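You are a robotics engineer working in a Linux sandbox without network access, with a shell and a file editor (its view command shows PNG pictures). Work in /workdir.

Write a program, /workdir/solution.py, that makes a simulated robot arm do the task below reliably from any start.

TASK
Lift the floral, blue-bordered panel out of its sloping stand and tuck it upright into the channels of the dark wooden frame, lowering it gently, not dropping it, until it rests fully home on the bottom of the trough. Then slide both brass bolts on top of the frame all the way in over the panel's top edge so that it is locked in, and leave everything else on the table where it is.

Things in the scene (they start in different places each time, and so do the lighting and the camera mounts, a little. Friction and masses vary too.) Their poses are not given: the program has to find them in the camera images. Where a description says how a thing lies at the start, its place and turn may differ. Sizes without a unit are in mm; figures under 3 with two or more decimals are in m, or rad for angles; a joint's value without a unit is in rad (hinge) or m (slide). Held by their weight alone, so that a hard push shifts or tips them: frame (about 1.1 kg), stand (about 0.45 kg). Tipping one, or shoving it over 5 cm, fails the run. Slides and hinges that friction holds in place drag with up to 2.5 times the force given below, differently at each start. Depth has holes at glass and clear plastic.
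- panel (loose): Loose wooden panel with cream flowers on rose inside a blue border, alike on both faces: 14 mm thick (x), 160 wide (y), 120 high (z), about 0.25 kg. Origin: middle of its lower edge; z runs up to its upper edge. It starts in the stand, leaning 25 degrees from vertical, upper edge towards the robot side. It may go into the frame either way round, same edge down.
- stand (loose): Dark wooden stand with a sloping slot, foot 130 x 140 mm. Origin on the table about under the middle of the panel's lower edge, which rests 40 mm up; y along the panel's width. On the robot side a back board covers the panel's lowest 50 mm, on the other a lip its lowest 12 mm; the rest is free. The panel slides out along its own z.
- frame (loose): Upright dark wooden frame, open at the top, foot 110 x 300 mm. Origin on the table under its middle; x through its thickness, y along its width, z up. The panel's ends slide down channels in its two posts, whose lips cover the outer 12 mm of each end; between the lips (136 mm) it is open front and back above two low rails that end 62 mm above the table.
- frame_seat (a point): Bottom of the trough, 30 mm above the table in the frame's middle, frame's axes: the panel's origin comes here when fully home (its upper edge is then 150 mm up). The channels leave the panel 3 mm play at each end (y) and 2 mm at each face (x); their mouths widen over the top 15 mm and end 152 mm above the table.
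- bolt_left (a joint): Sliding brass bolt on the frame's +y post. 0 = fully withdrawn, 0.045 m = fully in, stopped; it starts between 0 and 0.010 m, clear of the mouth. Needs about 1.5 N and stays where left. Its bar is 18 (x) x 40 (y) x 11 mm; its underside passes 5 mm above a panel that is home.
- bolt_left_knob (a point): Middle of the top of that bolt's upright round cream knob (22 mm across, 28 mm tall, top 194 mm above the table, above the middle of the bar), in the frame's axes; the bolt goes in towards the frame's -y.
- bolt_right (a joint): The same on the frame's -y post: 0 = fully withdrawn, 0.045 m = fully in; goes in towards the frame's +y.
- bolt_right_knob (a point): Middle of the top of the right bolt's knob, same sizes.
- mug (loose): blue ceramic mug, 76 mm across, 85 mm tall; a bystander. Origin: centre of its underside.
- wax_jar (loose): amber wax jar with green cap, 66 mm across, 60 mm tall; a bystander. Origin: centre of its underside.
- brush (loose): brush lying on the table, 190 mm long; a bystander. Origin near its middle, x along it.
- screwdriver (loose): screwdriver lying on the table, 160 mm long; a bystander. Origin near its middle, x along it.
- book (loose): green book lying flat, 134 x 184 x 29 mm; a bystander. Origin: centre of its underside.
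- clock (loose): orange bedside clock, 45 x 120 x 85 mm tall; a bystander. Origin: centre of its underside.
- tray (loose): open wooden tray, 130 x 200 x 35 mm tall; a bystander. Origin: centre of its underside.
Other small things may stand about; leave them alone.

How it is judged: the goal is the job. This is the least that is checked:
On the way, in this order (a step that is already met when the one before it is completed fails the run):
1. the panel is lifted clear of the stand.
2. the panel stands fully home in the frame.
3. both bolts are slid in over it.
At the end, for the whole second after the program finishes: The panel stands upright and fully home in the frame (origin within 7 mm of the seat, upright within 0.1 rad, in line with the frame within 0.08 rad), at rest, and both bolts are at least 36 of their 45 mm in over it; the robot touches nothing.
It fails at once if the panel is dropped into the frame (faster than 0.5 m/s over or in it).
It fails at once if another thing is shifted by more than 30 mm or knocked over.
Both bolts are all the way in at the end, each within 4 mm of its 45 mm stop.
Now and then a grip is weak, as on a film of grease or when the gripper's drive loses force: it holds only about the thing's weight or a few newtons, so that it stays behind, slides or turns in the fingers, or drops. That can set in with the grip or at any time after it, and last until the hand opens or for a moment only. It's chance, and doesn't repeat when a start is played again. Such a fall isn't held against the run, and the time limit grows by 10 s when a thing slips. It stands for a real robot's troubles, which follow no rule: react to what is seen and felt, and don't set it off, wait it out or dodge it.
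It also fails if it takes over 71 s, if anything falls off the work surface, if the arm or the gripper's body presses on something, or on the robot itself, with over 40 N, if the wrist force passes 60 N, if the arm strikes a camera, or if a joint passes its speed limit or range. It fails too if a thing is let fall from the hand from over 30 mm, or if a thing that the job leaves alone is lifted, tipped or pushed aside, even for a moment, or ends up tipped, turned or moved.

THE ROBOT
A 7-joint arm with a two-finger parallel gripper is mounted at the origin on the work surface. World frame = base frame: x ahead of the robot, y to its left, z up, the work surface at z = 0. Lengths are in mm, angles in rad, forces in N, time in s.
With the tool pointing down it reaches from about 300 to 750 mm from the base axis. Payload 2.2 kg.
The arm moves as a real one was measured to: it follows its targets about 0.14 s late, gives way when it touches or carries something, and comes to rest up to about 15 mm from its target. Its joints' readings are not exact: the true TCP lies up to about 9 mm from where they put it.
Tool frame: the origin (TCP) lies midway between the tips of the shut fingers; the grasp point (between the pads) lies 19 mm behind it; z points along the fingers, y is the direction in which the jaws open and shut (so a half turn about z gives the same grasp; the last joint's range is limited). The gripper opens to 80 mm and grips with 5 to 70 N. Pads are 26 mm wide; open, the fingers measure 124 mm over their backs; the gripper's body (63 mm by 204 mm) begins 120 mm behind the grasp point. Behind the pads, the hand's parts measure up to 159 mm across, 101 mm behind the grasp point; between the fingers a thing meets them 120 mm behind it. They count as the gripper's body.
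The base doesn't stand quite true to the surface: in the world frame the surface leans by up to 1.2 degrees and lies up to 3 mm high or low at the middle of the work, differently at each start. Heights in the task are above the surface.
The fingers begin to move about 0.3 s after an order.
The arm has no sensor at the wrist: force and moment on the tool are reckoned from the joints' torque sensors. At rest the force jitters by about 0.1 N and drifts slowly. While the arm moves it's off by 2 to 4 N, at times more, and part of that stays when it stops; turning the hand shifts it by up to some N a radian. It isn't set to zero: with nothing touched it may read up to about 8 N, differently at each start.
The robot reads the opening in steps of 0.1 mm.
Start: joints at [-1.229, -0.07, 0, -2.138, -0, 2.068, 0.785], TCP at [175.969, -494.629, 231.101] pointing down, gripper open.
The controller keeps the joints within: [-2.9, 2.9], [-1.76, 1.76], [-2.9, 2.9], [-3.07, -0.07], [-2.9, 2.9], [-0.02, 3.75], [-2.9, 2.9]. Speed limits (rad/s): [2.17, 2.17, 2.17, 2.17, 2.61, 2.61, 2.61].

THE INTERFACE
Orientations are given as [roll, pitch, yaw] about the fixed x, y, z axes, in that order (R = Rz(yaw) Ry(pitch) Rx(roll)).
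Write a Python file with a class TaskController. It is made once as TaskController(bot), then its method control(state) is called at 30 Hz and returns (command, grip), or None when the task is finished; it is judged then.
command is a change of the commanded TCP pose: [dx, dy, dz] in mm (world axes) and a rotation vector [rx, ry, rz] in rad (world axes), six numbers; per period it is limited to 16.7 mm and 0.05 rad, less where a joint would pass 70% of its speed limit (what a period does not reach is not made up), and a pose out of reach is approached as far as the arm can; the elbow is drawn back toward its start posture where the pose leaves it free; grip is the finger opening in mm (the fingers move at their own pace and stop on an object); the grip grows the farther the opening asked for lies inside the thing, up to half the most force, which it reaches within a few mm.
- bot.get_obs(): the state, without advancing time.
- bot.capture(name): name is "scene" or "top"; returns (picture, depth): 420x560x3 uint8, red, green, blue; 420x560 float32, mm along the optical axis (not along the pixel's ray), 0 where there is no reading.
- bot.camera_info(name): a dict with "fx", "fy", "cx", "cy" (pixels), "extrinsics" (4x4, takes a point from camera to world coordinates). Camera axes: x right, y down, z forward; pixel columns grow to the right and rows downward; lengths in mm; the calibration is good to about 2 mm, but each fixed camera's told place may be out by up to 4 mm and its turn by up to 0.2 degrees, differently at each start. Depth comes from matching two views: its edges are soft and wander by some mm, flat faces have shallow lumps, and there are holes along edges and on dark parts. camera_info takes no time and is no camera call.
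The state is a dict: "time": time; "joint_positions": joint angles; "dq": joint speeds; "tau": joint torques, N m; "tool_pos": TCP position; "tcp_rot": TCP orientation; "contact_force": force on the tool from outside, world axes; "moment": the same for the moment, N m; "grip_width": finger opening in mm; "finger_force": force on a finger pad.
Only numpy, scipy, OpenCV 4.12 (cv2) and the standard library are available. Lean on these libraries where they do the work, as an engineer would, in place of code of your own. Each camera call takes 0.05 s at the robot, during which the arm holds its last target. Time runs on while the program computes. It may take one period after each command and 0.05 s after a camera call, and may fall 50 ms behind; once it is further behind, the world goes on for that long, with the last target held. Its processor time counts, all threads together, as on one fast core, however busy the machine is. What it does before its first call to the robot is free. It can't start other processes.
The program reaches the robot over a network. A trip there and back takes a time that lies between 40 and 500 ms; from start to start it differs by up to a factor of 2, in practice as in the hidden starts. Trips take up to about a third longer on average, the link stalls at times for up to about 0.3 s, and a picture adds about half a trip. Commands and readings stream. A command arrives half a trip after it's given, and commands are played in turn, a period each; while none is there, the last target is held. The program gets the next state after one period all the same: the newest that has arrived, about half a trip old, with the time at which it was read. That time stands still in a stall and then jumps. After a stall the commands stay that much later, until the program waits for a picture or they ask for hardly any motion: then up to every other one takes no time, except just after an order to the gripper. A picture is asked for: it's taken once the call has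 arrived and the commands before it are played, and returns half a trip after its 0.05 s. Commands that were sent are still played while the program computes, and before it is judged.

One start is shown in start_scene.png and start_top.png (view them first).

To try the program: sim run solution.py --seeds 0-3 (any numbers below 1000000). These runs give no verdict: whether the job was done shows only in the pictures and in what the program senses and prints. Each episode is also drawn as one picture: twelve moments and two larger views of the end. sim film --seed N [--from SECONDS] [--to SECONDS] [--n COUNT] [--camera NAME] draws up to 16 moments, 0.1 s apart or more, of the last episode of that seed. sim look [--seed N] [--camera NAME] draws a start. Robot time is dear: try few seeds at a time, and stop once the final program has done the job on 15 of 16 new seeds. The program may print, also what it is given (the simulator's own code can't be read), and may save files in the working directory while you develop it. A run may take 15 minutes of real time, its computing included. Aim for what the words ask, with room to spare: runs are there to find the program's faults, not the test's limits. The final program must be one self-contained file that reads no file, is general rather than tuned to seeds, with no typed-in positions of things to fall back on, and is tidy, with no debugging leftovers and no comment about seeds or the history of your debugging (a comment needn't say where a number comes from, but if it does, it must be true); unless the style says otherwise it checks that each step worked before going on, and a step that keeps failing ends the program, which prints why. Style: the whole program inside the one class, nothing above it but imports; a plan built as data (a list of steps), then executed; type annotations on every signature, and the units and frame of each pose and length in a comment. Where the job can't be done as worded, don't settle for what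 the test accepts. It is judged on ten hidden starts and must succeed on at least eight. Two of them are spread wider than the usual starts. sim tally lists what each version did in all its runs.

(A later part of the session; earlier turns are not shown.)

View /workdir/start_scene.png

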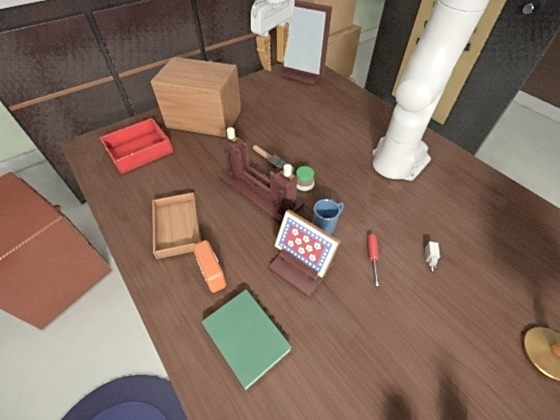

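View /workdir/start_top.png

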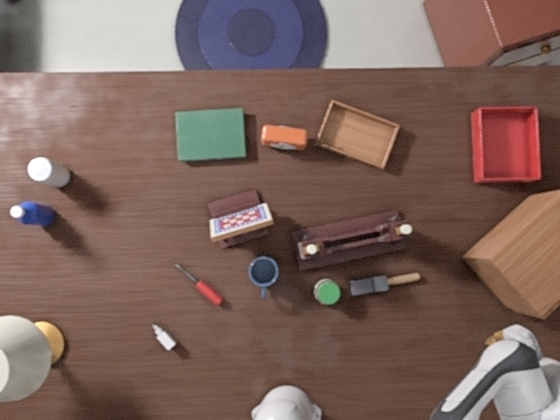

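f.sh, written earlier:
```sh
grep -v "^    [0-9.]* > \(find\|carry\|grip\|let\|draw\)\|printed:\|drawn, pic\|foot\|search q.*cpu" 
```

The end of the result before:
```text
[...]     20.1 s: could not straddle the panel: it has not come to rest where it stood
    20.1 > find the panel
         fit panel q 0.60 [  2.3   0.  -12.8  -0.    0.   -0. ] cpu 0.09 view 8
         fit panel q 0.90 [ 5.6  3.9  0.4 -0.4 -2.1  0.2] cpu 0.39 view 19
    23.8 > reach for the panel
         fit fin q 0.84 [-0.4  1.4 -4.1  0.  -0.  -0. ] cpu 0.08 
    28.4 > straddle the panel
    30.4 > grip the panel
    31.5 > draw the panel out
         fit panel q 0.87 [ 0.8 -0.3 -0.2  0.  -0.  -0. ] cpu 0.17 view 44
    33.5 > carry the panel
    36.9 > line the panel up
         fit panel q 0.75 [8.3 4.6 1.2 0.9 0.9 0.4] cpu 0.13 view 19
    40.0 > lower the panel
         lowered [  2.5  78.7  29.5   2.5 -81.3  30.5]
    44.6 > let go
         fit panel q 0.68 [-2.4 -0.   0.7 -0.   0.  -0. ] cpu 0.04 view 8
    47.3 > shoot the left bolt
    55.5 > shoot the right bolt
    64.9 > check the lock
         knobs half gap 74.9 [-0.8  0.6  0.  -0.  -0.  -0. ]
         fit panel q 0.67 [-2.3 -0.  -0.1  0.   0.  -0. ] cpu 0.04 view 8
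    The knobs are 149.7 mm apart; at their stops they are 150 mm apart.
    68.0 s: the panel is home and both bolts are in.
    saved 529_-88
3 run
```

```bash
cd /workdir; cat dev/head.txt dev/steps.txt
```

```bash
cd /workdir; cat dev/vision.txt; cat dev/wrap.txt; cat dev/f.sh; tail -30 dev/injC.py; sim tally
```

```text
from __future__ import annotations

from collections import Counter, deque
from typing import Any, Callable, Generator, NamedTuple, Sequence

import cv2
import numpy as np
from scipy import ndimage, optimize
from scipy.spatial.transform import Rotation


class TaskController:
    """Moves the panel from its stand into the frame and shoots both bolts over it.

    Lengths are in mm, angles in rad, forces in N and times in s unless a comment says otherwise.
    Speeds are in mm/s. Poses are 4x4 matrices. A model is a list of faces, each a paint's name and
    its corners. "World" means the base frame as the scene camera sees it: the top camera and the
    arm's own readings are each shifted to agree with that camera, so that their calibration errors
    drop out. The panel's pose is that of its centre, in the panel's axes.
    """

    class View(NamedTuple):
        """One look through a camera."""
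        colour: np.ndarray    # rows x columns x RGB
        depth: np.ndarray     # mm along the optical axis, 0 where there is none
        backdrop: np.ndarray  # colour at the start, standing in for what lies behind a moved thing
        rays: np.ndarray      # each pixel's ray at unit depth, camera axes
        matrix: np.ndarray    # camera matrix, pixels
        pose: np.ndarray      # camera to world, mm

    class Comparison(NamedTuple):
        """Two functions of a model's world pose: its errors in one view, and how well it matches (up to 1)."""
        misfit: Callable
        match: Callable

    class Step(NamedTuple):
        """One entry of the plan. Its action yields commands and may return a step's name to skip to."""
        name: str
        action: Callable
        retry_from: str
        arguments: tuple = ()

    class StepFailed(Exception):
        """A step's check did not pass."""

    class PanelLost(StepFailed):
        """The panel is no longer between the fingers."""

    # The things, each in its own axes (mm); heights are above the table.
    PANEL_HALF = (7.0, 80.0, 60.0)
    STAND_LEAN = np.radians(25)
    STAND_HEIGHT = 40.0      # of the panel's lower edge in the stand
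    SEAT_HEIGHT = 30.0
    MOUTH_BOTTOM = 137.0
    FOOT_HALF_LENGTH = 150.0
    BAR_TOP = 166.0
    KNOB_RADIUS = 11.0
    KNOB_TOP = 194.0
    KNOB_OUT = 120.0         # |y| of a knob in the frame's axes with its bolt withdrawn
    BOLT_TRAVEL = 45.0
    BOLT_START_RANGE = 10.0

    # The hand (mm, tool frame).
    PAD_HALF_WIDTH = 13.0
    PAD_SETBACK = 19.0       # grasp point behind the TCP
    OPEN = 50.0              # opening round the panel
    FORK = 6.0               # opening at which the two fingers cradle a knob
    GRIP_DEPTH = 55.0        # fingertips below the panel's upper edge
    # The tool pointing down with its jaws along x, in the half turn that keeps the last joint mid-range.
    TOOL_DOWN = np.array([[0, 1, 0, 0], [1, 0, 0, 0], [0, 0, -1, 0], [0, 0, 0, 1.0]])

    # Heights above the table (mm).
    TRAVEL_HEIGHT = 265.0    # fingertips, empty hand
    CARRY_HEIGHT = 238.0     # panel's lower edge, clear of the knobs even if it slides
    INSPECT_HEIGHT = 200.0   # panel's lower edge, over the frame
    ENTRY_HEIGHT = 175.0     # panel's lower edge, just over the mouths
    OVER_KNOBS = 214.0       # fingertips
    PUSH_HEIGHT = 180.0      # fingertips, beside a knob and above its bar

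    # Control.
    RATE = 30.0              # Hz
    LAG = 9                  # periods from a command to the reading that shows it
    TRIM_GAIN = 0.3          # proportional action against sag and joint friction
    TRIM_RATE = 2.2          # 1/s, integral action against the same
    TRIM_LIMIT = np.repeat((45, 0.09), 3)  # mm and rad
    TURN_SPEED = 0.7         # rad/s of the hand
    SWING_SPEED = 1.2        # rad/s of the hand in an arc about the base
    TOUCH = 0.25             # N on a pad: the fingers have met something
    BEARING = 2.4            # N on a pad: they are also pressing on a bolt's bar
    FIRM_GRIP = 30.0         # N on a pad; a sound grip gives 35
    ATTEMPTS = 4
    LAST_RETRY = 56.0        # s, after which there is no time to go over the bolts again
    SLIP_ALLOWANCE = 10.0    # s more for the job after a slip

    # Vision.
    LENS_BLUR = 0.6          # pixels
    COLOUR_NOISE = 10.0      # grey levels
    DEPTH_NOISE = 2.5        # mm
    IN_THE_WAY = 1.0         # mm, a depth so near that fits leave the pixel out
    FAINT_MATCH = 0.3        # correlation of a model with the picture: enough to tell that it is there,
    GOOD_MATCH = 0.5         # enough to measure it,
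    SURE_MATCH = 0.75        # and enough to try no other pose
    GOOD_VIEW = 20.0         # pixels across the panel's face, foreshortened, needed to measure it

    def __init__(self, bot: Any) -> None:
        self.bot = bot
        self.panel_model = self._panel_model()
        self.plan = [
            self.Step("find the frame", self._find_frame, "find the frame"),
            self.Step("find the panel", self._find_panel, "find the panel"),
            self.Step("reach for the panel", self._reach, "reach for the panel"),
            self.Step("straddle the panel", self._straddle, "find the panel"),
            self.Step("grip the panel", self._grip, "straddle the panel"),
            self.Step("draw the panel out", self._draw_out, "straddle the panel"),
            self.Step("carry the panel", self._carry, "find the panel"),
            self.Step("line the panel up", self._line_up, "line the panel up"),
            self.Step("lower the panel", self._lower, "line the panel up"),
            self.Step("let go", self._let_go, "find the panel"),
            self.Step("shoot the left bolt", self._shoot_bolt, "check the lock", (1,)),
            self.Step("shoot the right bolt", self._shoot_bolt, "check the lock", (-1,)),
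            self.Step("check the lock", self._check_lock, "shoot the left bolt"),
        ]
        self.state = bot.get_obs()
        self.fresh = 0.0                  # s by which the newest state is later than the one before
        self.backdrops: dict = {}
        self.top_shift = np.zeros(3)      # mm, world: added to the top camera's told place
        self.arm_shift = np.zeros(3)      # mm, world: added to the TCP's reading
        self.table = self.frame = self.panel = np.eye(4)  # world poses, mm, set by the first steps
        self.in_hand = np.eye(4)          # the panel's pose in the tool frame, mm
        self.knobs: dict = {}             # side (+1 left, -1 right) -> the knob's |y| in the frame's axes, mm
        self.travels: dict = {}           # side -> how far that bolt has yet to go, mm
        self.has_reached = False          # whether the arm has left its start and may be in the way
        self.holding = False
        self.slipped = False              # whether the panel has slipped, which allows more time
        self.opening = 80.0               # mm
        self.sent = self._reading()       # commanded TCP pose as the arm counts it, mm
        self.wanted = deque([self.sent] * (self.LAG + 4), self.LAG + 4)  # recent wanted readings, newest last
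        self.trim = np.zeros(6)           # mm and rad, world axes: command minus wanted reading
        self.last_error = np.zeros(6)     # mm and rad, world axes
        self.failures: Counter = Counter()  # by step name
        self.commands = self._execute()

    def control(self, state: dict) -> tuple | None:
        """Next TCP change (mm and rad, world axes) and opening (mm), or None when finished."""
        self.fresh = min(state["time"] - self.state["time"], 2 / self.RATE)
        self.state = state
        command = next(self.commands, None)
        return None if command is None else (command, self.opening)

    def _execute(self) -> Generator:
        """Work through the plan; after a failed check go back, and stop if a step keeps failing."""
        names = [step.name for step in self.plan]
        index = 0
        while index < len(self.plan):
            step = self.plan[index]
            try:
                following = yield from step.action(*step.arguments)
            except self.StepFailed as failure:
                self.failures[step.name] += 1
                print(f"{self.state['time']:.1f} s: could not {step.name}: {failure}")
                if self.failures[step.name] >= self.ATTEMPTS:
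                    print("Stopping: this step keeps failing.")
                    return
                deadline = self.LAST_RETRY + self.slipped * self.SLIP_ALLOWANCE
                if step is self.plan[-1] and self.state["time"] > deadline:
                    print("Stopping: there is no time for another attempt.")
                    return
                following = "find the panel" if isinstance(failure, self.PanelLost) else step.retry_from
            index = names.index(following) if following else index + 1
        print(f"{self.state['time']:.1f} s: the panel is home and both bolts are in.")

    # ------------------------------------------------------------------ steps

    def _find_frame(self) -> Generator:
        """Find the table, the frame and its knobs, and bring the two cameras into agreement."""
        self.top_shift, self.backdrops = np.zeros(3), {}
        top, scene = self._look("top", 2), self._look("scene", 2)
        top_table, self.table = self._see_table(top), self._see_table(scene)
        between, half_gap = self._see_knobs(top, top_table, 2 * self.KNOB_OUT - self.BOLT_START_RANGE)
        off_centre = self._see_foot(top, between, half_gap)  # mm along the frame's y
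        guesses = self._around(self._on_table(self.table, between[:3, 3], between[:3, 1]), 16, 9)
        seen, match = self._search(self._bolt_model(-half_gap) + self._bolt_model(half_gap), guesses, [scene],
                                   (5, 5, 0, 0, 0, 1), blur=1.0, depth_weight=0)
        if match < self.GOOD_MATCH:
            raise self.StepFailed("the scene camera does not show the knobs where the top camera does")
        self.top_shift = seen[:3, 3] - between[:3, 3]
        self.frame = self._on_table(self.table, self._apply(seen, (0, off_centre, 0)), seen[:3, 1] + between[:3, 1])
        self.knobs = {side: half_gap - side * off_centre for side in (1, -1)}
        self.travels = {side: y - self.KNOB_OUT + self.BOLT_TRAVEL for side, y in self.knobs.items()}
        self.backdrops = {"top": top.colour, "scene": scene.colour}
        yield from ()

    def _find_panel(self) -> Generator:
        """Find the panel in its stand; after a slip it may instead have gone home in the frame."""
        self.holding, self.opening = False, self.OPEN
        retrying = self.has_reached
        if retrying:
            yield from self._stand_back()
        views = [self._look(name) for name in ("top", "scene")]
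        views = [view._replace(backdrop=view.backdrop[..., :0]) for view in views]  # it would show the panel too
        if retrying and self._is_home(views):
            return "shoot the left bolt"
        # The panel's pose in the stand's axes, and the stand's lip in the panel's axes, mm.
        in_stand = (self._pose((0, 0, self.STAND_HEIGHT), (0, -self.STAND_LEAN, 0))
                    @ self._pose((0, 0, self.PANEL_HALF[2])))
        lip = self._prism("lip", self._oblong(7, 15, -60, 60), -self.PANEL_HALF[2] - 8, -self.PANEL_HALF[2] + 12)
        model = [(paint, self._apply(in_stand, corners)) for paint, corners in self.panel_model + lip]
        spread = (10, 10, 5, 3, 3, 5) if retrying else (10, 10, 0, 0, 0, 5)
        fits = [self._fit(model, guess, views, spread) for guess in self._see_stands(views[0])]
        stand, match = max(fits, key=lambda fit: fit[1], default=(self.table, 0.0))
        self.panel = stand @ in_stand
        if match < self.GOOD_MATCH:
            raise self.StepFailed("it is in neither the stand nor the frame, and lying flat it is too wide to grip")

    def _reach(self) -> Generator:
        """Bring the open fingers just above the panel's upper edge and see where they really are."""
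        self.has_reached = True
        above = self._grasp_pose(-15)  # world pose, mm
        yield from self._rise(self.TRAVEL_HEIGHT)
        yield from self._move(self._raised(above, self.TRAVEL_HEIGHT - 25), speed=420, about_base=True)
        yield from self._settle(20, 1.5)
        yield from self._move(above, speed=160)
        yield from self._settle(4, 0.8)
        yield from self._wait(0.2)
        self._see_fingers()

    def _straddle(self) -> Generator:
        """Slide the open fingers down over the panel's faces; after a poor grip, open them where they are."""
        if self.opening > 0:
            yield from self._move(self._grasp_pose(0), speed=80, trimmed=True)
        else:
            self.holding = False
            yield from self._set_opening(self.OPEN)
            views = [self._without_finger(self._look(name)) for name in ("scene", "top")]
            seen, match = self._fit(self.panel_model, self.panel, views, (3, 3, 10, 0, 0, 0))
            if match < self.GOOD_MATCH or np.linalg.norm(seen[:3, 3] - self.panel[:3, 3]) > 7:
                raise self.StepFailed("it has not come to rest where it stood")
        if (yield from self._move(self._grasp_pose(self.GRIP_DEPTH), speed=70, trimmed=True,
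                                  until=lambda: self.state["finger_force"] > self.BEARING)):
            raise self.StepFailed("a finger came down on something")
        yield from self._settle(2.0, 1.0)

    def _grip(self) -> Generator:
        """Shut the fingers and feel that they have the panel firmly."""
        yield from self._set_opening(0)
        width, force = self.state["grip_width"], self.state["finger_force"]
        if abs(width - 2 * self.PANEL_HALF[0]) > 4 or force < self.FIRM_GRIP:
            raise self.StepFailed(f"the fingers shut to {width:.1f} mm with {force:.0f} N")
        self.holding = True
        self.in_hand = np.linalg.inv(self._hand()) @ self.panel

    def _draw_out(self) -> Generator:
        """Slide the panel up past the stand's lip and see that it comes along; if not, set it back."""
        gripped = self._aim()  # world pose of the TCP, mm; the shifts from it are in the tool frame
        if not (yield from self._move(gripped @ self._pose((0, 0, -28)), speed=70, trimmed=True,
                                      until=lambda: self.state["finger_force"] < self.FIRM_GRIP)):
            yield from self._settle(10, 1.0)
        yield from self._wait(0.2)
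        views = [self._look("scene"), self._look("top")]
        seen, match = self._see_slip(views, (3, 3, 10, 0, 0, 0), slides=range(0, 36, 7), turns=[0])
        slide = (np.linalg.inv(seen) @ self._hand() @ self.in_hand)[2, 3]  # mm down the panel's z
        force = self.state["finger_force"]
        if slide > 8 or match < self.FAINT_MATCH or force < self.FIRM_GRIP:
            self.slipped |= slide > 8
            # Two millimetres towards the back board, so that the lower edge misses the lip.
< truncated lines 266-449 >
...tvec=change[3:]) @ pose
        result[:3, 3] = pose[:3, 3] + change[:3]
        return result

    def _tick(self, aim: np.ndarray, trimmed: bool = False) -> Generator:
        """Command one period towards a world pose (mm), if asked trimming out the error across the path."""
        if self.holding and self.state["grip_width"] < self.PANEL_HALF[0]:
            self.slipped = True
            raise self.PanelLost("it has slipped out of the fingers")
        self.wanted.append(self._pose(-self.arm_shift) @ aim)
        recent = self._difference(self.wanted[-1], self.wanted[0])
        travel = np.linalg.norm(recent[:3])
        if trimmed and travel < 45 and np.linalg.norm(recent[3:]) < 0.04:
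            error = self._difference(self.wanted[-self.LAG], self._reading())
            if travel > 1.5:
                error[:3] -= recent[:3] * (recent[:3] @ error[:3]) / travel ** 2
            self.trim += self.TRIM_RATE * self.fresh * error + self.TRIM_GAIN * (error - self.last_error)
            self.last_error = error
        else:
            self.last_error = np.zeros(6)
        self.trim = np.clip(self.trim, -self.TRIM_LIMIT, self.TRIM_LIMIT)
        target = self._displaced(self.wanted[-1], self.trim)
        command, self.sent = self._difference(target, self.sent), target
        yield command

    def _move(self, goal: np.ndarray, speed: float, trimmed: bool = False, about_base: bool = False,
              until: Callable = lambda: False) -> Generator:
        """Move to a world pose (mm) at up to `speed` mm/s, straight or in an arc about the base.

        Returns whether `until` cut the move short.
        """
        start = self._aim()
        swing = np.arctan2(goal[1, 3], goal[0, 3]) - np.arctan2(start[1, 3], start[0, 3]) if about_base else 0.0
        change = self._difference(self._pose(rotvec=(0, 0, -swing)) @ goal, start)
        length = np.hypot(np.linalg.norm(change[:3]), swing * np.hypot(*start[:2, 3]))
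        turn = np.linalg.norm(change[3:]) + abs(swing)
        cruise = max(length / speed, turn / (self.SWING_SPEED if about_base else self.TURN_SPEED))
        ramp = np.hanning(int(min(5 + speed / 20, 20)))[1:-1]  # eases the start and the stop
        pace = np.convolve(np.ones(int(cruise * self.RATE) + 1), ramp)
        for share in np.cumsum(pace) / pace.sum():
            if until():
                return True
            aim = self._pose(rotvec=(0, 0, share * swing)) @ self._displaced(start, share * change)
            yield from self._tick(aim, trimmed)
        return False

    def _wait(self, duration: float) -> Generator:
        """Hold the present command."""
        for _ in range(round(duration * self.RATE)):
            yield from self._tick(self._aim())

    def _settle(self, tolerance: float, timeout: float) -> Generator:
        """Trim until the TCP is within `tolerance` mm of its aim, or for `timeout` s after the lag."""
        for period in range(self.LAG + round(timeout * self.RATE)):
            error = self._difference(self._aim(), self._hand())
            if period >= self.LAG and max(np.linalg.norm(error[:3]), 100 * np.linalg.norm(error[3:])) < tolerance:
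                break
            yield from self._tick(self._aim(), trimmed=True)

    def _set_opening(self, opening: float) -> Generator:
        """Order an opening (mm) and wait until the fingers reach it or have come to rest on something."""
        self.opening = opening
        widths = deque(maxlen=5)
        for _ in range(round(2 * self.RATE)):
            yield from self._tick(self._aim())
            if self.fresh > 0:
                widths.append(self.state["grip_width"])
            shut = opening == 0 and len(widths) == 5 and np.ptp(widths) < 0.3 and widths[-1] < self.OPEN / 2
            if shut or abs(self.state["grip_width"] - opening) < 2:
                return

    def _rise(self, height: float) -> Generator:
        """Lift the fingertips to at least `height` mm above the table."""
        goal = self._raised(self._aim(), height)
        if goal[2, 3] > self._aim()[2, 3] + 2:
            yield from self._move(goal, speed=200)

    def _stand_back(self) -> Generator:
        """Withdraw the fingers along their length and take the hand up and out of the cameras' way."""
        yield from self._set_opening(self.opening)
        below = self.OVER_KNOBS - self._height(self._aim())
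        if below > 2:
            yield from self._move(self._aim() @ self._pose((0, 0, -min(below, 65))), speed=150)
        yield from self._rise(self.OVER_KNOBS + 15)
        # A world pose (mm) close to the base, half way round to straight ahead.
        bearing = np.arctan2(self._aim()[1, 3], self._aim()[0, 3])
        rest = self._pose(rotvec=(0, 0, bearing / 2)) @ self._pose((340, 0, self.TRAVEL_HEIGHT)) @ self.TOOL_DOWN
        yield from self._move(rest, speed=350)
        yield from self._wait(0.2)

    # ------------------------------------------------------------------ seeing

    def _look(self, name: str, count: int = 1) -> View:
        """The mean of some pictures from one camera; the arm's state is brought up to date with it."""
        colours, depths = zip(*[self.bot.capture(name) for _ in range(count)])
        self.state = self.bot.get_obs()
        info = self.bot.camera_info(name)
        matrix = np.array([[info["fx"], 0, info["cx"]], [0, info["fy"], info["cy"]], [0, 0, 1]])
        depth = np.sum(depths, axis=0) / np.maximum(np.count_nonzero(depths, axis=0), 1)
        rows, columns = np.indices(depth.shape)
        return self.View(
            colour=np.mean(colours, axis=0, dtype=np.float32), depth=depth,
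            backdrop=self.backdrops.get(name, np.zeros(depth.shape + (0,), np.float32)),
            rays=np.dstack([columns, rows, np.ones_like(rows)]) @ np.linalg.inv(matrix).T, matrix=matrix,
            pose=self._pose(self.top_shift * (name == "top")) @ info["extrinsics"])

    def _within_reach(self, points: np.ndarray) -> np.ndarray:
        """Which points (..., 3; mm, world or table axes) lie over the ground ahead that the arm can work on."""
        return (points[..., 0] > 280) & (np.hypot(points[..., 0], points[..., 1]) < 830)

    def _see_table(self, view: View) -> np.ndarray:
        """World pose (mm) of the table's surface under the base, z along its normal."""
        points = self._cloud(view)[::3, ::3]
        points = points[self._within_reach(points) & (np.abs(points[..., 1]) < 480) & (np.abs(points[..., 2]) < 35)]
        terms, flat = np.c_[points[:, :2], np.ones(len(points))], np.ones(len(points), bool)
        for band in (12, 8, 6, 5, 5):
            plane = np.linalg.lstsq(terms[flat], points[flat, 2], rcond=None)[0]
            flat = np.abs(terms @ plane - points[:, 2]) < band
        return self._pose((0, 0, plane[2]), (plane[1], -plane[0], 0))

    def _see_knobs(self, top: View, table: np.ndarray, gap: float, slack: float = 20.0) -> tuple:
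        """World pose on the table midway between the knobs, and half their distance (mm).

        They are two bright spots at knob height, `gap` mm apart give or take `slack`, with rails between them.
        """
        cloud = self._cloud(top)
        points = self._apply(np.linalg.inv(table), cloud)  # table's axes, mm
        bright = top.colour.min(2) > 120
        mask = bright & (np.abs(points[..., 2] - self.KNOB_TOP + 4) < 18) & self._within_reach(points)
        count, labels, stats, _ = cv2.connectedComponentsWithStats(mask.astype(np.uint8))
        spots = [cloud[labels == i].mean(0) for i in range(1, count) if 20 < stats[i, cv2.CC_STAT_AREA] < 220]
        pairs = [(a, b) for a in spots for b in spots if a[1] < b[1] and abs(np.linalg.norm(b - a) - gap) < slack]
        best, knobs = self.GOOD_MATCH, None
        for pair in pairs:
            column, row = np.rint(self._project(top, np.mean(pair, axis=0) - (0, 0, 130))).astype(int)
            if np.count_nonzero(points[row - 8:row + 9, column - 8:column + 9, 2] > self.SEAT_HEIGHT) < 80:
                continue
            fits = [self._search(self._bolt_model(), self._around(self._on_table(table, spot, pair[1] - pair[0]), 3, 3),
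                                 [top], (5, 5, 0, 0, 0, 0), blur=0.6, depth_weight=0) for spot in pair]
            match = min(match for _, match in fits)
            if match > best:
                best, knobs = match, [pose[:3, 3] for pose, _ in fits]
        if knobs is None:
            raise self.StepFailed("the top camera does not show the two knobs")
        right, left = knobs
        return self._on_table(table, (right + left) / 2, left - right), np.linalg.norm(left - right) / 2

    def _see_foot(self, top: View, between: np.ndarray, half_gap: float) -> float:
        """The frame's middle as y (mm) from midway between the knobs, found from the ends of its foot."""
        half_range = self.BOLT_START_RANGE / 2
        limit = max(half_range - abs(half_gap + half_range - self.KNOB_OUT), 0) + 0.5
        shifts = np.arange(-10, 10.1, 0.25)
        brightness = np.log(top.colour + 8).mean(2)
        edges = np.zeros(len(shifts))
        for side in (1, -1):
            y, x = np.meshgrid(shifts + side * (self.FOOT_HALF_LENGTH + 1), np.r_[-52:-28, 29:53], indexing="ij")
            pixels = self._project(top, self._apply(between, np.dstack([x, y, np.full(x.shape, 8)])))
            strip = cv2.remap(brightness, pixels.astype(np.float32), None, cv2.INTER_CUBIC)
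            edges += np.abs(ndimage.gaussian_filter(strip, (5, 3), order=(1, 0), mode="nearest")).clip(0, 0.02).mean(1)
        return shifts[np.argmax(edges * (np.abs(shifts) <= limit))]

    def _see_frame_again(self) -> None:
        """Follow the frame by its knobs, where the scene camera shows them, in case it has been nudged."""
        model = self._bolt_model(-self.knobs[-1]) + self._bolt_model(self.knobs[1])
        seen, match = self._search(model, self._around(self.frame, 12, 7), [self._look("scene")],
                                   (5, 5, 0, 0, 0, 0), blur=1.0, depth_weight=0)
        if match > self.SURE_MATCH:
            self.frame = seen

    def _see_stands(self, top: View) -> list:
        """Rough world poses (mm) of a stand under each thin ridge that could be the leaning panel."""
        cloud = self._cloud(top)
        points = self._apply(np.linalg.inv(self.frame), cloud)  # frame's axes, mm
        on_frame = (np.abs(points[..., 0]) < 55) & (np.abs(points[..., 1]) < self.FOOT_HALF_LENGTH + 2)
        flanks = self._grown((points[..., 2] > 175) & ~on_frame, 10)  # the sides of taller things
        mask = (points[..., 2] > 112) & self._within_reach(cloud) & ~on_frame & ~flanks
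        count, labels, stats, _ = cv2.connectedComponentsWithStats(mask.astype(np.uint8))
        guesses = []
        for label in 1 + np.flatnonzero(stats[1:count, cv2.CC_STAT_AREA] > 150):
            ridge = cloud[labels == label]
            variances, axes = np.linalg.eigh(np.cov(ridge[:, :2].T))
            if variances[0] < 18 ** 2 and 35 ** 2 < variances[1] < 60 ** 2:
                under = self._on_table(self.table, ridge.mean(0), np.r_[axes[:, 1], 0])
                guesses.append(under @ self._pose((41, 0, 0)))  # the ridge leans 41 mm back from the origin
        return guesses

    def _see_fingers(self) -> None:
        """Bring the arm's shift up to date from where the scene camera shows the open fingers."""
        view, hand = self._look("scene"), self._hand()
        white_body = view.colour[..., 2] > np.maximum(0.8 * view.colour[..., 0], 130)
        view = view._replace(depth=np.where(white_body, self.IN_THE_WAY, view.depth))
        model = self._finger_model(self.state["grip_width"], self._apply(np.linalg.inv(hand), view.pose[:3, 3]))
        seen, _ = self._fit(model, hand, [view], (10, 10, 10, 0, 0, 0), (3.0, 1.5, 0.6))
        shift = self.arm_shift + seen[:3, 3] - hand[:3, 3]
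        if np.linalg.norm(shift) > 24:
            raise self.StepFailed("the fingers are not seen where the arm says they are")
        self.arm_shift = shift

    def _without_finger(self, view: View) -> View:
        """The view with the nearer finger marked as in the way."""
        hand, depth = self._hand(), view.depth.copy()
        fingers = self._finger_model(self.state["grip_width"], self._apply(np.linalg.inv(hand), view.pose[:3, 3]))
        corners = np.vstack([face for _, face in fingers[len(fingers) // 2:]])
        outline = cv2.convexHull(np.rint(self._project(view, self._apply(hand, corners))).astype(np.int32))
        return view._replace(depth=cv2.fillConvexPoly(depth, outline, self.IN_THE_WAY))

    def _see_slip(self, views: Sequence[View], spread: Sequence[float], slides: Sequence[float],
                  turns: Sequence[float]) -> tuple:
        """World pose and match of the held panel, which may have slid (mm) or turned (degrees) in the fingers."""
        views = [self._without_finger(view) for view in views]
        unmoved = self._fit(self.panel_model, self._hand() @ self.in_hand, views, spread)
        if unmoved[1] > self.SURE_MATCH:
            return unmoved
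        pads = self._pose((0, 0, -self.PAD_SETBACK))  # tool frame, mm
        guesses = [self._hand() @ pads @ self._pose((0, 0, slide), (0, np.radians(turn), 0))
                   @ np.linalg.inv(pads) @ self.in_hand for slide in slides for turn in turns]
        slipped = self._search(self.panel_model, guesses, views, spread, blur=2.0)
        return slipped if slipped[1] > unmoved[1] + 0.05 else unmoved

    def _see_held_panel(self) -> None:
        """Bring the arm's shift and the panel's pose in the hand up to date.

        A slip drops the panel or swings it about the pads, so whatever else differs from the
        expected pose is put down to the arm's readings.
        """
        seen, match = self._see_slip([self._look("scene")], (8, 8, 8, 3, 1, 1), range(-12, 49, 12), range(-30, 31, 10))
        if match < self.FAINT_MATCH:
            raise self.StepFailed("the held panel is not seen")
        pads, hand = (0, 0, -self.PAD_SETBACK), self._hand()  # tool frame and world, mm
        gripped_spot = self._apply(np.linalg.inv(self.in_hand), pads) * (0, 1, 1)  # panel's axes, mm
        error = self._apply(seen, gripped_spot) - self._apply(hand, pads)
        if abs(error[2]) > 6:
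            error = hand[:3, 1] * (hand[:3, 1] @ error)
        self.arm_shift = self.arm_shift + error
        self.in_hand = np.linalg.inv(self._hand()) @ seen

    def _is_home(self, views: Sequence[View]) -> bool:
        """Whether the views show the panel, as far as rails and bolts leave it bare, standing on the seat."""
        bare = [(paint, corners.clip((-9, -52, -26), (9, 52, 60))) for paint, corners in self.panel_model]
        home = self.frame @ self._pose((0, 0, self.SEAT_HEIGHT + self.PANEL_HALF[2]))
        seen, match = self._fit(bare, home, views, (3, 0, 8, 0, 0, 0), (1.0, 0.6))
        return match > self.FAINT_MATCH and np.abs(seen[:3, 3] - home[:3, 3]).max() < 7
```

```text
    # ------------------------------------------------------------------ geometry

    @staticmethod
    def _pose(xyz: Sequence[float] = (0, 0, 0), rotvec: Sequence[float] = (0, 0, 0)) -> np.ndarray:
        """4x4 pose from a position (mm) and a rotation vector (rad)."""
        pose = np.eye(4)
        pose[:3, :3], pose[:3, 3] = cv2.Rodrigues(np.array(rotvec, float))[0], xyz
        return pose

    @staticmethod
    def _apply(pose: np.ndarray, points: Any) -> np.ndarray:
        """Points (..., 3; mm) taken out of a pose's own axes."""
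        return np.asarray(points) @ pose[:3, :3].T + pose[:3, 3]

    @staticmethod
    def _rotvec(pose: np.ndarray) -> np.ndarray:
        """Rotation vector (rad) of a pose."""
        return Rotation.from_matrix(pose[:3, :3]).as_rotvec()

    def _on_table(self, table: np.ndarray, point: np.ndarray, along: np.ndarray) -> np.ndarray:
        """World pose on the table under a world point (mm), its y along a world direction."""
        x, y, _ = self._apply(np.linalg.inv(table), point)
        dx, dy, _ = table[:3, :3].T @ along * np.sign(along[1])
        return table @ self._pose((x, y, 0), (0, 0, np.arctan2(-dx, dy)))

    # ------------------------------------------------------------------ models

    @staticmethod
    def _disc(centre: Sequence[float], radius: float, corners: int) -> np.ndarray:
        """Anticlockwise 2D outline (mm) of a disc."""
        angles = np.arange(corners) * 2 * np.pi / corners
        return np.asarray(centre) + radius * np.c_[np.cos(angles), np.sin(angles)]

    @staticmethod
    def _oblong(u0: float, u1: float, v0: float, v1: float) -> np.ndarray:
        """Anticlockwise 2D outline (mm) of a rectangle."""
        return np.array([(u0, v0), (u1, v0), (u1, v1), (u0, v1)], float)

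    @staticmethod
    def _prism(name: str, outline: np.ndarray, low: float, high: float, axis: int = 2) -> list:
        """Faces (paint, corners in mm) of an anticlockwise convex outline drawn out along an axis.

        Faces of one name that look the same way share a paint, whose colour is learnt in each fit.
        """
        bottom, top = (np.roll(np.c_[outline, np.full(len(outline), level)], axis + 1, axis=1)
                       for level in (low, high))
        faces = [(f"{name} low", bottom[::-1]), (f"{name} high", top)]
        for i, (du, dv) in enumerate(outline - np.roll(outline, 1, axis=0)):
            quadrant = round(np.arctan2(dv, du) / (np.pi / 2)) % 4
            faces.append((f"{name} {quadrant}", np.array([bottom[i - 1], bottom[i], top[i], top[i - 1]])))
        return faces

    def _panel_model(self) -> list:
        """The panel and its pattern, in mm about its centre, in the panel's axes."""
        half_x, half_y, half_z = self.PANEL_HALF
        dots = [(y, z) for y in np.linspace(-61, 61, 11) for z in (-41, 41)]
        dots += [(y, z) for y in (-61, 61) for z in np.linspace(-24, 24, 5)]
        flowers = [(y, z) for y in (-35, 0, 35) for z in (-20, 20)] + [(-17.5, 0), (17.5, 0)]
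        pattern = [("blue", self._oblong(-68, 68, -48, 48)), ("rose", self._oblong(-54, 54, -34, 34))]
        pattern += [("dot", self._disc(centre, 3.3, 6)) for centre in dots]
        pattern += [("flower", self._disc(centre, 9, 8)) for centre in flowers]
        faces = self._prism("wood", self._oblong(-half_y, half_y, -half_z, half_z), -half_x, half_x, axis=0)
        for side in (1, -1):
            faces += [(paint, np.c_[np.full(len(outline), side * half_x), outline[::side]])
                      for paint, outline in pattern]
        return faces

    def _bolt_model(self, y: float = 0.0) -> list:
        """A bolt's bar and knob, in mm in the frame's axes, with the knob at y."""
        return (self._prism(f"bar {y}", self._oblong(-9, 9, y - 20, y + 20), self.BAR_TOP - 11, self.BAR_TOP)
                + self._prism(f"knob {y}", self._disc((0, y), self.KNOB_RADIUS + 0.2, 12), self.BAR_TOP, self.KNOB_TOP))

    def _finger_model(self, opening: float, eye: np.ndarray) -> list:
        """Both fingers, in mm in the tool frame, the one farther from the eye (tool frame) first."""
        profile = np.array([(0, 0), (0, -119), (40, -119), (36, -78), (30, -55), (19, -29), (4, 0)], float)
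        near = 1 if eye[1] > 0 else -1
        return [face for side in (-near, near) for face in self._prism(
            f"finger {side}", ((profile + (opening / 2, 0)) * (side, 1))[::side],
            -self.PAD_HALF_WIDTH, self.PAD_HALF_WIDTH, axis=0)]

    # ------------------------------------------------------------------ model fitting

    def _project(self, view: View, points: np.ndarray) -> np.ndarray:
        """Pixels (column, row) of world points (mm)."""
        rays = self._apply(np.linalg.inv(view.pose), points) @ view.matrix.T
        return rays[..., :2] / rays[..., 2:]

    def _cloud(self, view: View) -> np.ndarray:
        """World point (mm) of every pixel; nan where there is no depth."""
        return self._apply(view.pose, view.rays * np.where(view.depth > 0, view.depth, np.nan)[..., None])

    @staticmethod
    def _grown(mask: np.ndarray, by: int) -> np.ndarray:
        """A mask grown by some pixels."""
        kernel = cv2.getStructuringElement(cv2.MORPH_ELLIPSE, (2 * by + 1, 2 * by + 1))
        return cv2.dilate(mask.astype(np.uint8), kernel) > 0

    def _comparison(self, model: list, start: np.ndarray, view: View, blur: float) -> Comparison | None:
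        """Set a model up for comparison with one view near the world pose `start`; None if it is unseen.

        The model is drawn, and each paint's colour is learnt from the picture by regression, so
        the lighting need not be known. Both are blurred by `blur` pixels before they are compared.
        """
        fine = 4  # samples per pixel, each way
        paints = np.r_[0, 1 + np.unique([paint for paint, _ in model], return_inverse=True)[1]]
        corners = np.vstack([face for _, face in model])
        ends = np.cumsum([0] + [len(face) for _, face in model])
        anchors = corners[ends[:-1]]
        normals = np.cross(corners[ends[:-1] + 1] - anchors, corners[ends[:-1] + 2] - anchors)
        pixels = self._project(view, self._apply(start, corners))
        margin = int(2 + 2 * blur)
        low = np.maximum(pixels.min(0).astype(int) - margin, 0)
        high = np.minimum(pixels.max(0).astype(int) + margin + 2, view.depth.shape[::-1])
        if np.any(high - low < 2 * margin):
            return None
        window = np.s_[low[1]:high[1], low[0]:high[0]]
        rays, measured, to_camera = view.rays[window], view.depth[window], np.linalg.inv(view.pose)
        height, width = measured.shape

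        def draw(pose: np.ndarray) -> tuple:
            """Finely sampled face numbers (0 for none), and each face's plane n, c: depth = c / (n . ray)."""
            relative = to_camera @ pose
            facing = np.vstack([(0, 0, 1), normals @ relative[:3, :3].T])
            offsets = np.r_[np.inf, np.sum(facing[1:] * self._apply(relative, anchors), axis=1)]
            points = self._apply(relative, corners) @ view.matrix.T
            points = (points[:, :2] / points[:, 2:] - low + 0.5) * fine - 0.5
            points = np.rint(16 * points).astype(np.int32)
            numbers = np.zeros((height * fine, width * fine), np.uint8)
            for number in np.flatnonzero(offsets < 0):
                cv2.fillConvexPoly(numbers, points[ends[number - 1]:ends[number]], int(number), shift=4)
            return numbers, facing, offsets

        def soften(picture: np.ndarray, sigma: float) -> np.ndarray:
            """The compared pixels of a picture blurred by sigma pixels."""
            return cv2.GaussianBlur(picture, (0, 0), sigma)[compared]

        numbers, facing, offsets = draw(start)
        face = numbers[fine // 2::fine, fine // 2::fine]
        depth, solid = offsets[face] / np.sum(facing[face] * rays, axis=2), face > 0
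        nearest = ndimage.minimum_filter(depth, 2 * margin + 1)
        hidden = self._grown((measured > 0) & (measured < nearest - 20) & np.isfinite(nearest), 2)
        compared = self._grown(solid, margin) & ~hidden
        inside = solid[compared]
        if np.count_nonzero(inside) < 30:
            return None
        # Depth is trusted only away from outlines and steps, where the camera smears it.
        smooth = ndimage.maximum_filter(depth, 5) < ndimage.minimum_filter(depth, 5) + 45
        ranged = smooth & ~self._grown(hidden, 1) & (measured > 0)
        shown = np.unique(paints[np.r_[0, np.unique(numbers)]])
        slots = np.minimum(np.searchsorted(shown, paints), len(shown) - 1)
        bins = len(shown) * np.arange(height * width).reshape(height, width).repeat(fine, 0).repeat(fine, 1)
        seen, backdrop = soften(view.colour[window], blur), view.backdrop[window] / 255
        weights = np.ones((len(seen), 1), np.float32)

        def misfit(pose: np.ndarray) -> tuple:
            """Colour and depth errors, in units of their noise, at a world pose."""
            numbers, facing, offsets = draw(pose)
            cover = np.bincount((bins + slots[numbers]).ravel(), minlength=height * width * len(shown))
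            cover = cover.reshape(height, width, -1).astype(np.float32) / fine ** 2
            basis = soften(np.dstack([cover, cover[..., :1] * backdrop]), np.hypot(blur, self.LENS_BLUR))
            weighted = (basis * weights).T
            colours = np.linalg.solve(weighted @ basis + 1e-3 * np.eye(len(weighted)), weighted @ seen)
            drawn = offsets[face[ranged]] / np.sum(facing[face[ranged]] * rays[ranged], axis=1)
            return (basis @ colours - seen) / self.COLOUR_NOISE, (drawn - measured[ranged]) / self.DEPTH_NOISE

        def detail(colours: np.ndarray) -> np.ndarray:
            """Compared colours on the model, less their local mean."""
            picture = np.zeros((height, width, 4), np.float32)
            picture[compared] = np.c_[colours, np.ones(len(colours))] * inside[:, None]
            local = soften(picture, 1 + blur)[inside]
            return (colours[inside] - local[:, :3] / local[:, 3:]).ravel()

        def match(pose: np.ndarray) -> float:
            """Correlation between the detail drawn at a world pose and the detail seen."""
            real, drawn = detail(seen), detail(seen + self.COLOUR_NOISE * misfit(pose)[0])
            return real @ drawn / (np.linalg.norm(real) * np.linalg.norm(drawn) + 1)

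        for _ in range(2):
            weights[:, 0] = 1 / (1 + np.mean(misfit(start)[0] ** 2, axis=1) / 4)
        return self.Comparison(misfit, match)

    def _fit(self, model: list, guess: np.ndarray, views: Sequence[View], spread: Sequence[float],
             blurs: Sequence[float] = (2.0, 0.6), depth_weight: float = 1.0) -> tuple:
        """World pose at which the drawn model best matches the views, and how well (up to 1).

        `spread` is how far the guess may be out along (mm) and about (degrees) the model's own
        axes; zero holds that freedom fixed. One pass is made for each blur (pixels), and the last
        is repeated while it still moves the model.
        """
        spread = np.array(spread, float)
        free = spread > 0

        def moved(change: np.ndarray) -> np.ndarray:
            """The guess changed by mm and degrees in its free directions."""
            twist = np.zeros(6)
            twist[free] = change
            return guess @ self._pose(twist[:3], np.radians(twist[3:]))

        def errors(step: np.ndarray) -> np.ndarray:
            """All misfits, and the pull towards the guess, a step away from the present estimate."""
            parts = [comparison.misfit(moved(change + step)) for comparison in comparisons]
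            return np.concatenate([np.r_[colour.ravel(), depth_weight * depth] for colour, depth in parts]
                                  + [(change + step) / spread[free]])

        def slopes(step: np.ndarray) -> np.ndarray:
            """Jacobian of the errors, by differences wide enough to span the drawing's samples."""
            return np.transpose([errors(step + d) - errors(step - d) for d in 0.5 * np.eye(len(step))])

        change = np.zeros(free.sum())
        for passes, blur in enumerate([*blurs, blurs[-1], blurs[-1]], 1):
            comparisons = list(filter(None, (self._comparison(model, moved(change), view, blur) for view in views)))
            if not comparisons:
                return guess, 0.0
            update = optimize.least_squares(errors, np.zeros_like(change), slopes, loss="soft_l1",
                                            x_scale=3 * blur, ftol=1e-3, max_nfev=6).x
            change = change + update
            if passes >= len(blurs) and np.abs(update).max() < 0.7:
                break
        return moved(change), max(comparison.match(moved(change)) for comparison in comparisons)

    def _search(self, model: list, guesses: Sequence[np.ndarray], views: Sequence[View], spread: Sequence[float],
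                blur: float, depth_weight: float = 1.0) -> tuple:
        """The best of the fits started from the three guesses (world poses) that best match the first view."""
        comparisons = [self._comparison(model, guess, views[0], blur) for guess in guesses]
        matches = [comparison.match(guess) if comparison else 0.0 for comparison, guess in zip(comparisons, guesses)]
        fits = [self._fit(model, guesses[index], views, spread, (blur, 0.6), depth_weight)
                for index in np.argsort(matches)[-3:]]
        return max(fits, key=lambda fit: fit[1])

    def _around(self, pose: np.ndarray, reach: float, count: int) -> list:
        """A square grid of poses shifted by up to `reach` mm along a pose's x and y, `count` each way."""
        shifts = np.linspace(-reach, reach, count)
        return [pose @ self._pose((x, y, 0)) for x in shifts for y in shifts]

import pickle, time, os
np.set_printoptions(precision=1, suppress=True, linewidth=200)
Base = TaskController
class TaskController(Base):
    def __init__(s, bot):
        s.log=[]; s.fits=[]; s.cur=""; s.shots=[]
        Base.__init__(s, bot)
        def wrap(st):
            def act(*a):
                s.cur=st.name; print("%.1f > %s"%(s.state["time"],st.name))
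                return (yield from st.action(*a))
            return st._replace(action=act)
        s.plan=[wrap(st) for st in s.plan]
    def tw(s,T): return np.r_[T[:3,3],np.degrees(s._rotvec(T))]
    def _look(s,name,count=1):
        v=Base._look(s,name,count); s.shots.append((s.cur,name,s.state["time"],v.colour.astype(np.uint8),v.depth.astype(np.float32),v.matrix,v.pose,s._hand(),s.in_hand,s.state["grip_width"])); return v
    def _fit(s,model,guess,views,spread,*a,**k):
        t=time.process_time(); T,q=Base._fit(s,model,guess,views,spread,*a,**k)
        kind="panel" if len(model)>80 else model[0][0][:3]
        s.fits.append((s.cur,kind,len(s.shots),len(views),guess,T,q))
        if kind!="bar": print("     fit",kind,"q %.2f"%q,s.tw(np.linalg.inv(guess)@T),"cpu %.2f"%(time.process_time()-t),("view %.0f"%s._face_width(T)) if kind=="panel" else "")
        return T,q
    def _search(s,model,*a,**k):
        t=time.process_time(); T,q=Base._search(s,model,*a,**k)
        if len(model)>30: print("     search q %.2f"%q,s.tw(T),"cpu %.2f"%(time.process_time()-t))
        return T,q
    def _see_knobs(s,*a,**k):
        b,h=Base._see_knobs(s,*a,**k); print("     knobs half gap %.1f"%h, s.tw(np.linalg.inv(s.frame)@b)); return b,h
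    def _see_foot(s,*a):
        d=Base._see_foot(s,*a); print("     foot",d); return d
    def _see_held_panel(s):
        Base._see_held_panel(s); print("     corners",s._lower_corners().ravel(),"shift",s.arm_shift,"inhand",s.tw(s.TOOL_DOWN@s.in_hand))
    def _lower(s):
        try: yield from Base._lower(s)
        finally: print("     lowered",s._lower_corners().ravel())
    def control(s,st):
        r=Base.control(s,st)
        s.log.append((dict(st),s.cur,s._aim(),s._hand(),s.trim.copy(),s.in_hand,s.opening))
        if r is None:
            key="%d_%d"%(round(s.frame[0,3]),round(s.frame[1,3])); print("saved",key)
            pickle.dump(dict(log=s.log,shots=s.shots,fits=s.fits,frame=s.frame,table=s.table,panel=s.panel),open("/workdir/data/r_%s.pkl"%key,"wb"))
        return r
grep -v "^    [0-9.]* > \(find\|carry\|grip\|let\|draw\)\|printed:\|drawn, pic\|foot\|search q.*cpu" 
        if len(model)>30: print("     search q %.2f"%q,s.tw(T),"cpu %.2f"%(time.process_time()-t))
        return T,q
    def _see_knobs(s,*a,**k):
        b,h=Base._see_knobs(s,*a,**k); print("     knobs half gap %.1f"%h, s.tw(np.linalg.inv(s.frame)@b)); return b,h
    def _see_foot(s,*a):
        d=Base._see_foot(s,*a); print("     foot",d); return d
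    def _see_held_panel(s):
        Base._see_held_panel(s); print("     corners",s._lower_corners().ravel(),"shift",s.arm_shift,"inhand",s.tw(s.TOOL_DOWN@s.in_hand))
    def _lower(s):
        try: yield from Base._lower(s)
        finally: print("     lowered",s._lower_corners().ravel())
    def control(s,st):
        r=Base.control(s,st)
        s.log.append((dict(st),s.cur,s._aim(),s._hand(),s.trim.copy(),s.in_hand,s.opening))
        if r is None:
            key="%d_%d"%(round(s.frame[0,3]),round(s.frame[1,3])); print("saved",key)
            pickle.dump(dict(log=s.log,shots=s.shots,fits=s.fits,frame=s.frame,table=s.table,panel=s.panel),open("/workdir/data/r_%s.pkl"%key,"wb"))
        return r
W=TaskController
class TaskController(W):
    "the first two draw-outs are treated as weak: one at once, one after the full lift"
    n=0
    def _draw_out(s):
        s.n+=1
        if s.n==1: s.FIRM_GRIP=40
        if s.n==2:
            def see(*a,**k): s.FIRM_GRIP=40; del s._see_slip; return W._see_slip(s,*a,**k)
            s._see_slip=see
        try: yield from W._draw_out(s)
        finally: s.FIRM_GRIP=30
versions 1-1: 2 runs
version 2, dev/grab.py: 12 runs, on seeds 0-11; peak wrist force 0 N, highest fall 0 mm, largest shift of a thing to be left alone 0 mm
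version 3, dev/explore.py: 1 runs, on seeds 1; peak wrist force 4 N, highest fall 0 mm, largest shift of a thing to be left alone 0 mm
version 4, dev/run.py: 2 runs, on seeds 1-2; peak wrist force 5 N, highest fall 0 mm, largest shift of a thing to be left alone 17 mm
version 5, dev/run.py: 2 runs, on seeds 2-3; peak wrist force 11 N, highest fall 0 mm, largest shift of a thing to be left alone 19 mm
version 6, dev/run.py: 4 runs, on seeds 2,4-6; peak wrist force 11 N, highest fall 0 mm, largest shift of a thing to be left alone 14 mm
version 7, dev/run.py: 4 runs, on seeds 4-5,7-8; peak wrist force 12 N, highest fall 0 mm, largest shift of a thing to be left alone 9 mm
version 8, dev/run.py: 5 runs, on seeds 0,7,9-11; peak wrist force 11 N, highest fall 0 mm, largest shift of a thing to be left alone 5 mm
version 9, dev/run.py: 4 runs, on seeds 12-15; peak wrist force 13 N, highest fall 0 mm, largest shift of a thing to be left alone 5 mm
version 10, dev/injA.py: 2 runs, on seeds 2,6; peak wrist force 16 N, highest fall 0 mm, largest shift of a thing to be left alone 11 mm
version 11, dev/injB.py: 2 runs, on seeds 8-9; peak wrist force 14 N, highest fall 5 mm, largest shift of a thing to be left alone 4 mm
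version 12, solution.py: 4 runs, on seeds 100-103; peak wrist force 13 N, highest fall 0 mm, largest shift of a thing to be left alone 3 mm
version 13, dev/injC.py: 3 runs, on seeds 0,3,101; peak wrist force 14 N, highest fall 0 mm, largest shift of a thing to be left alone 16 mm
The program as it stands hasn't run.
```

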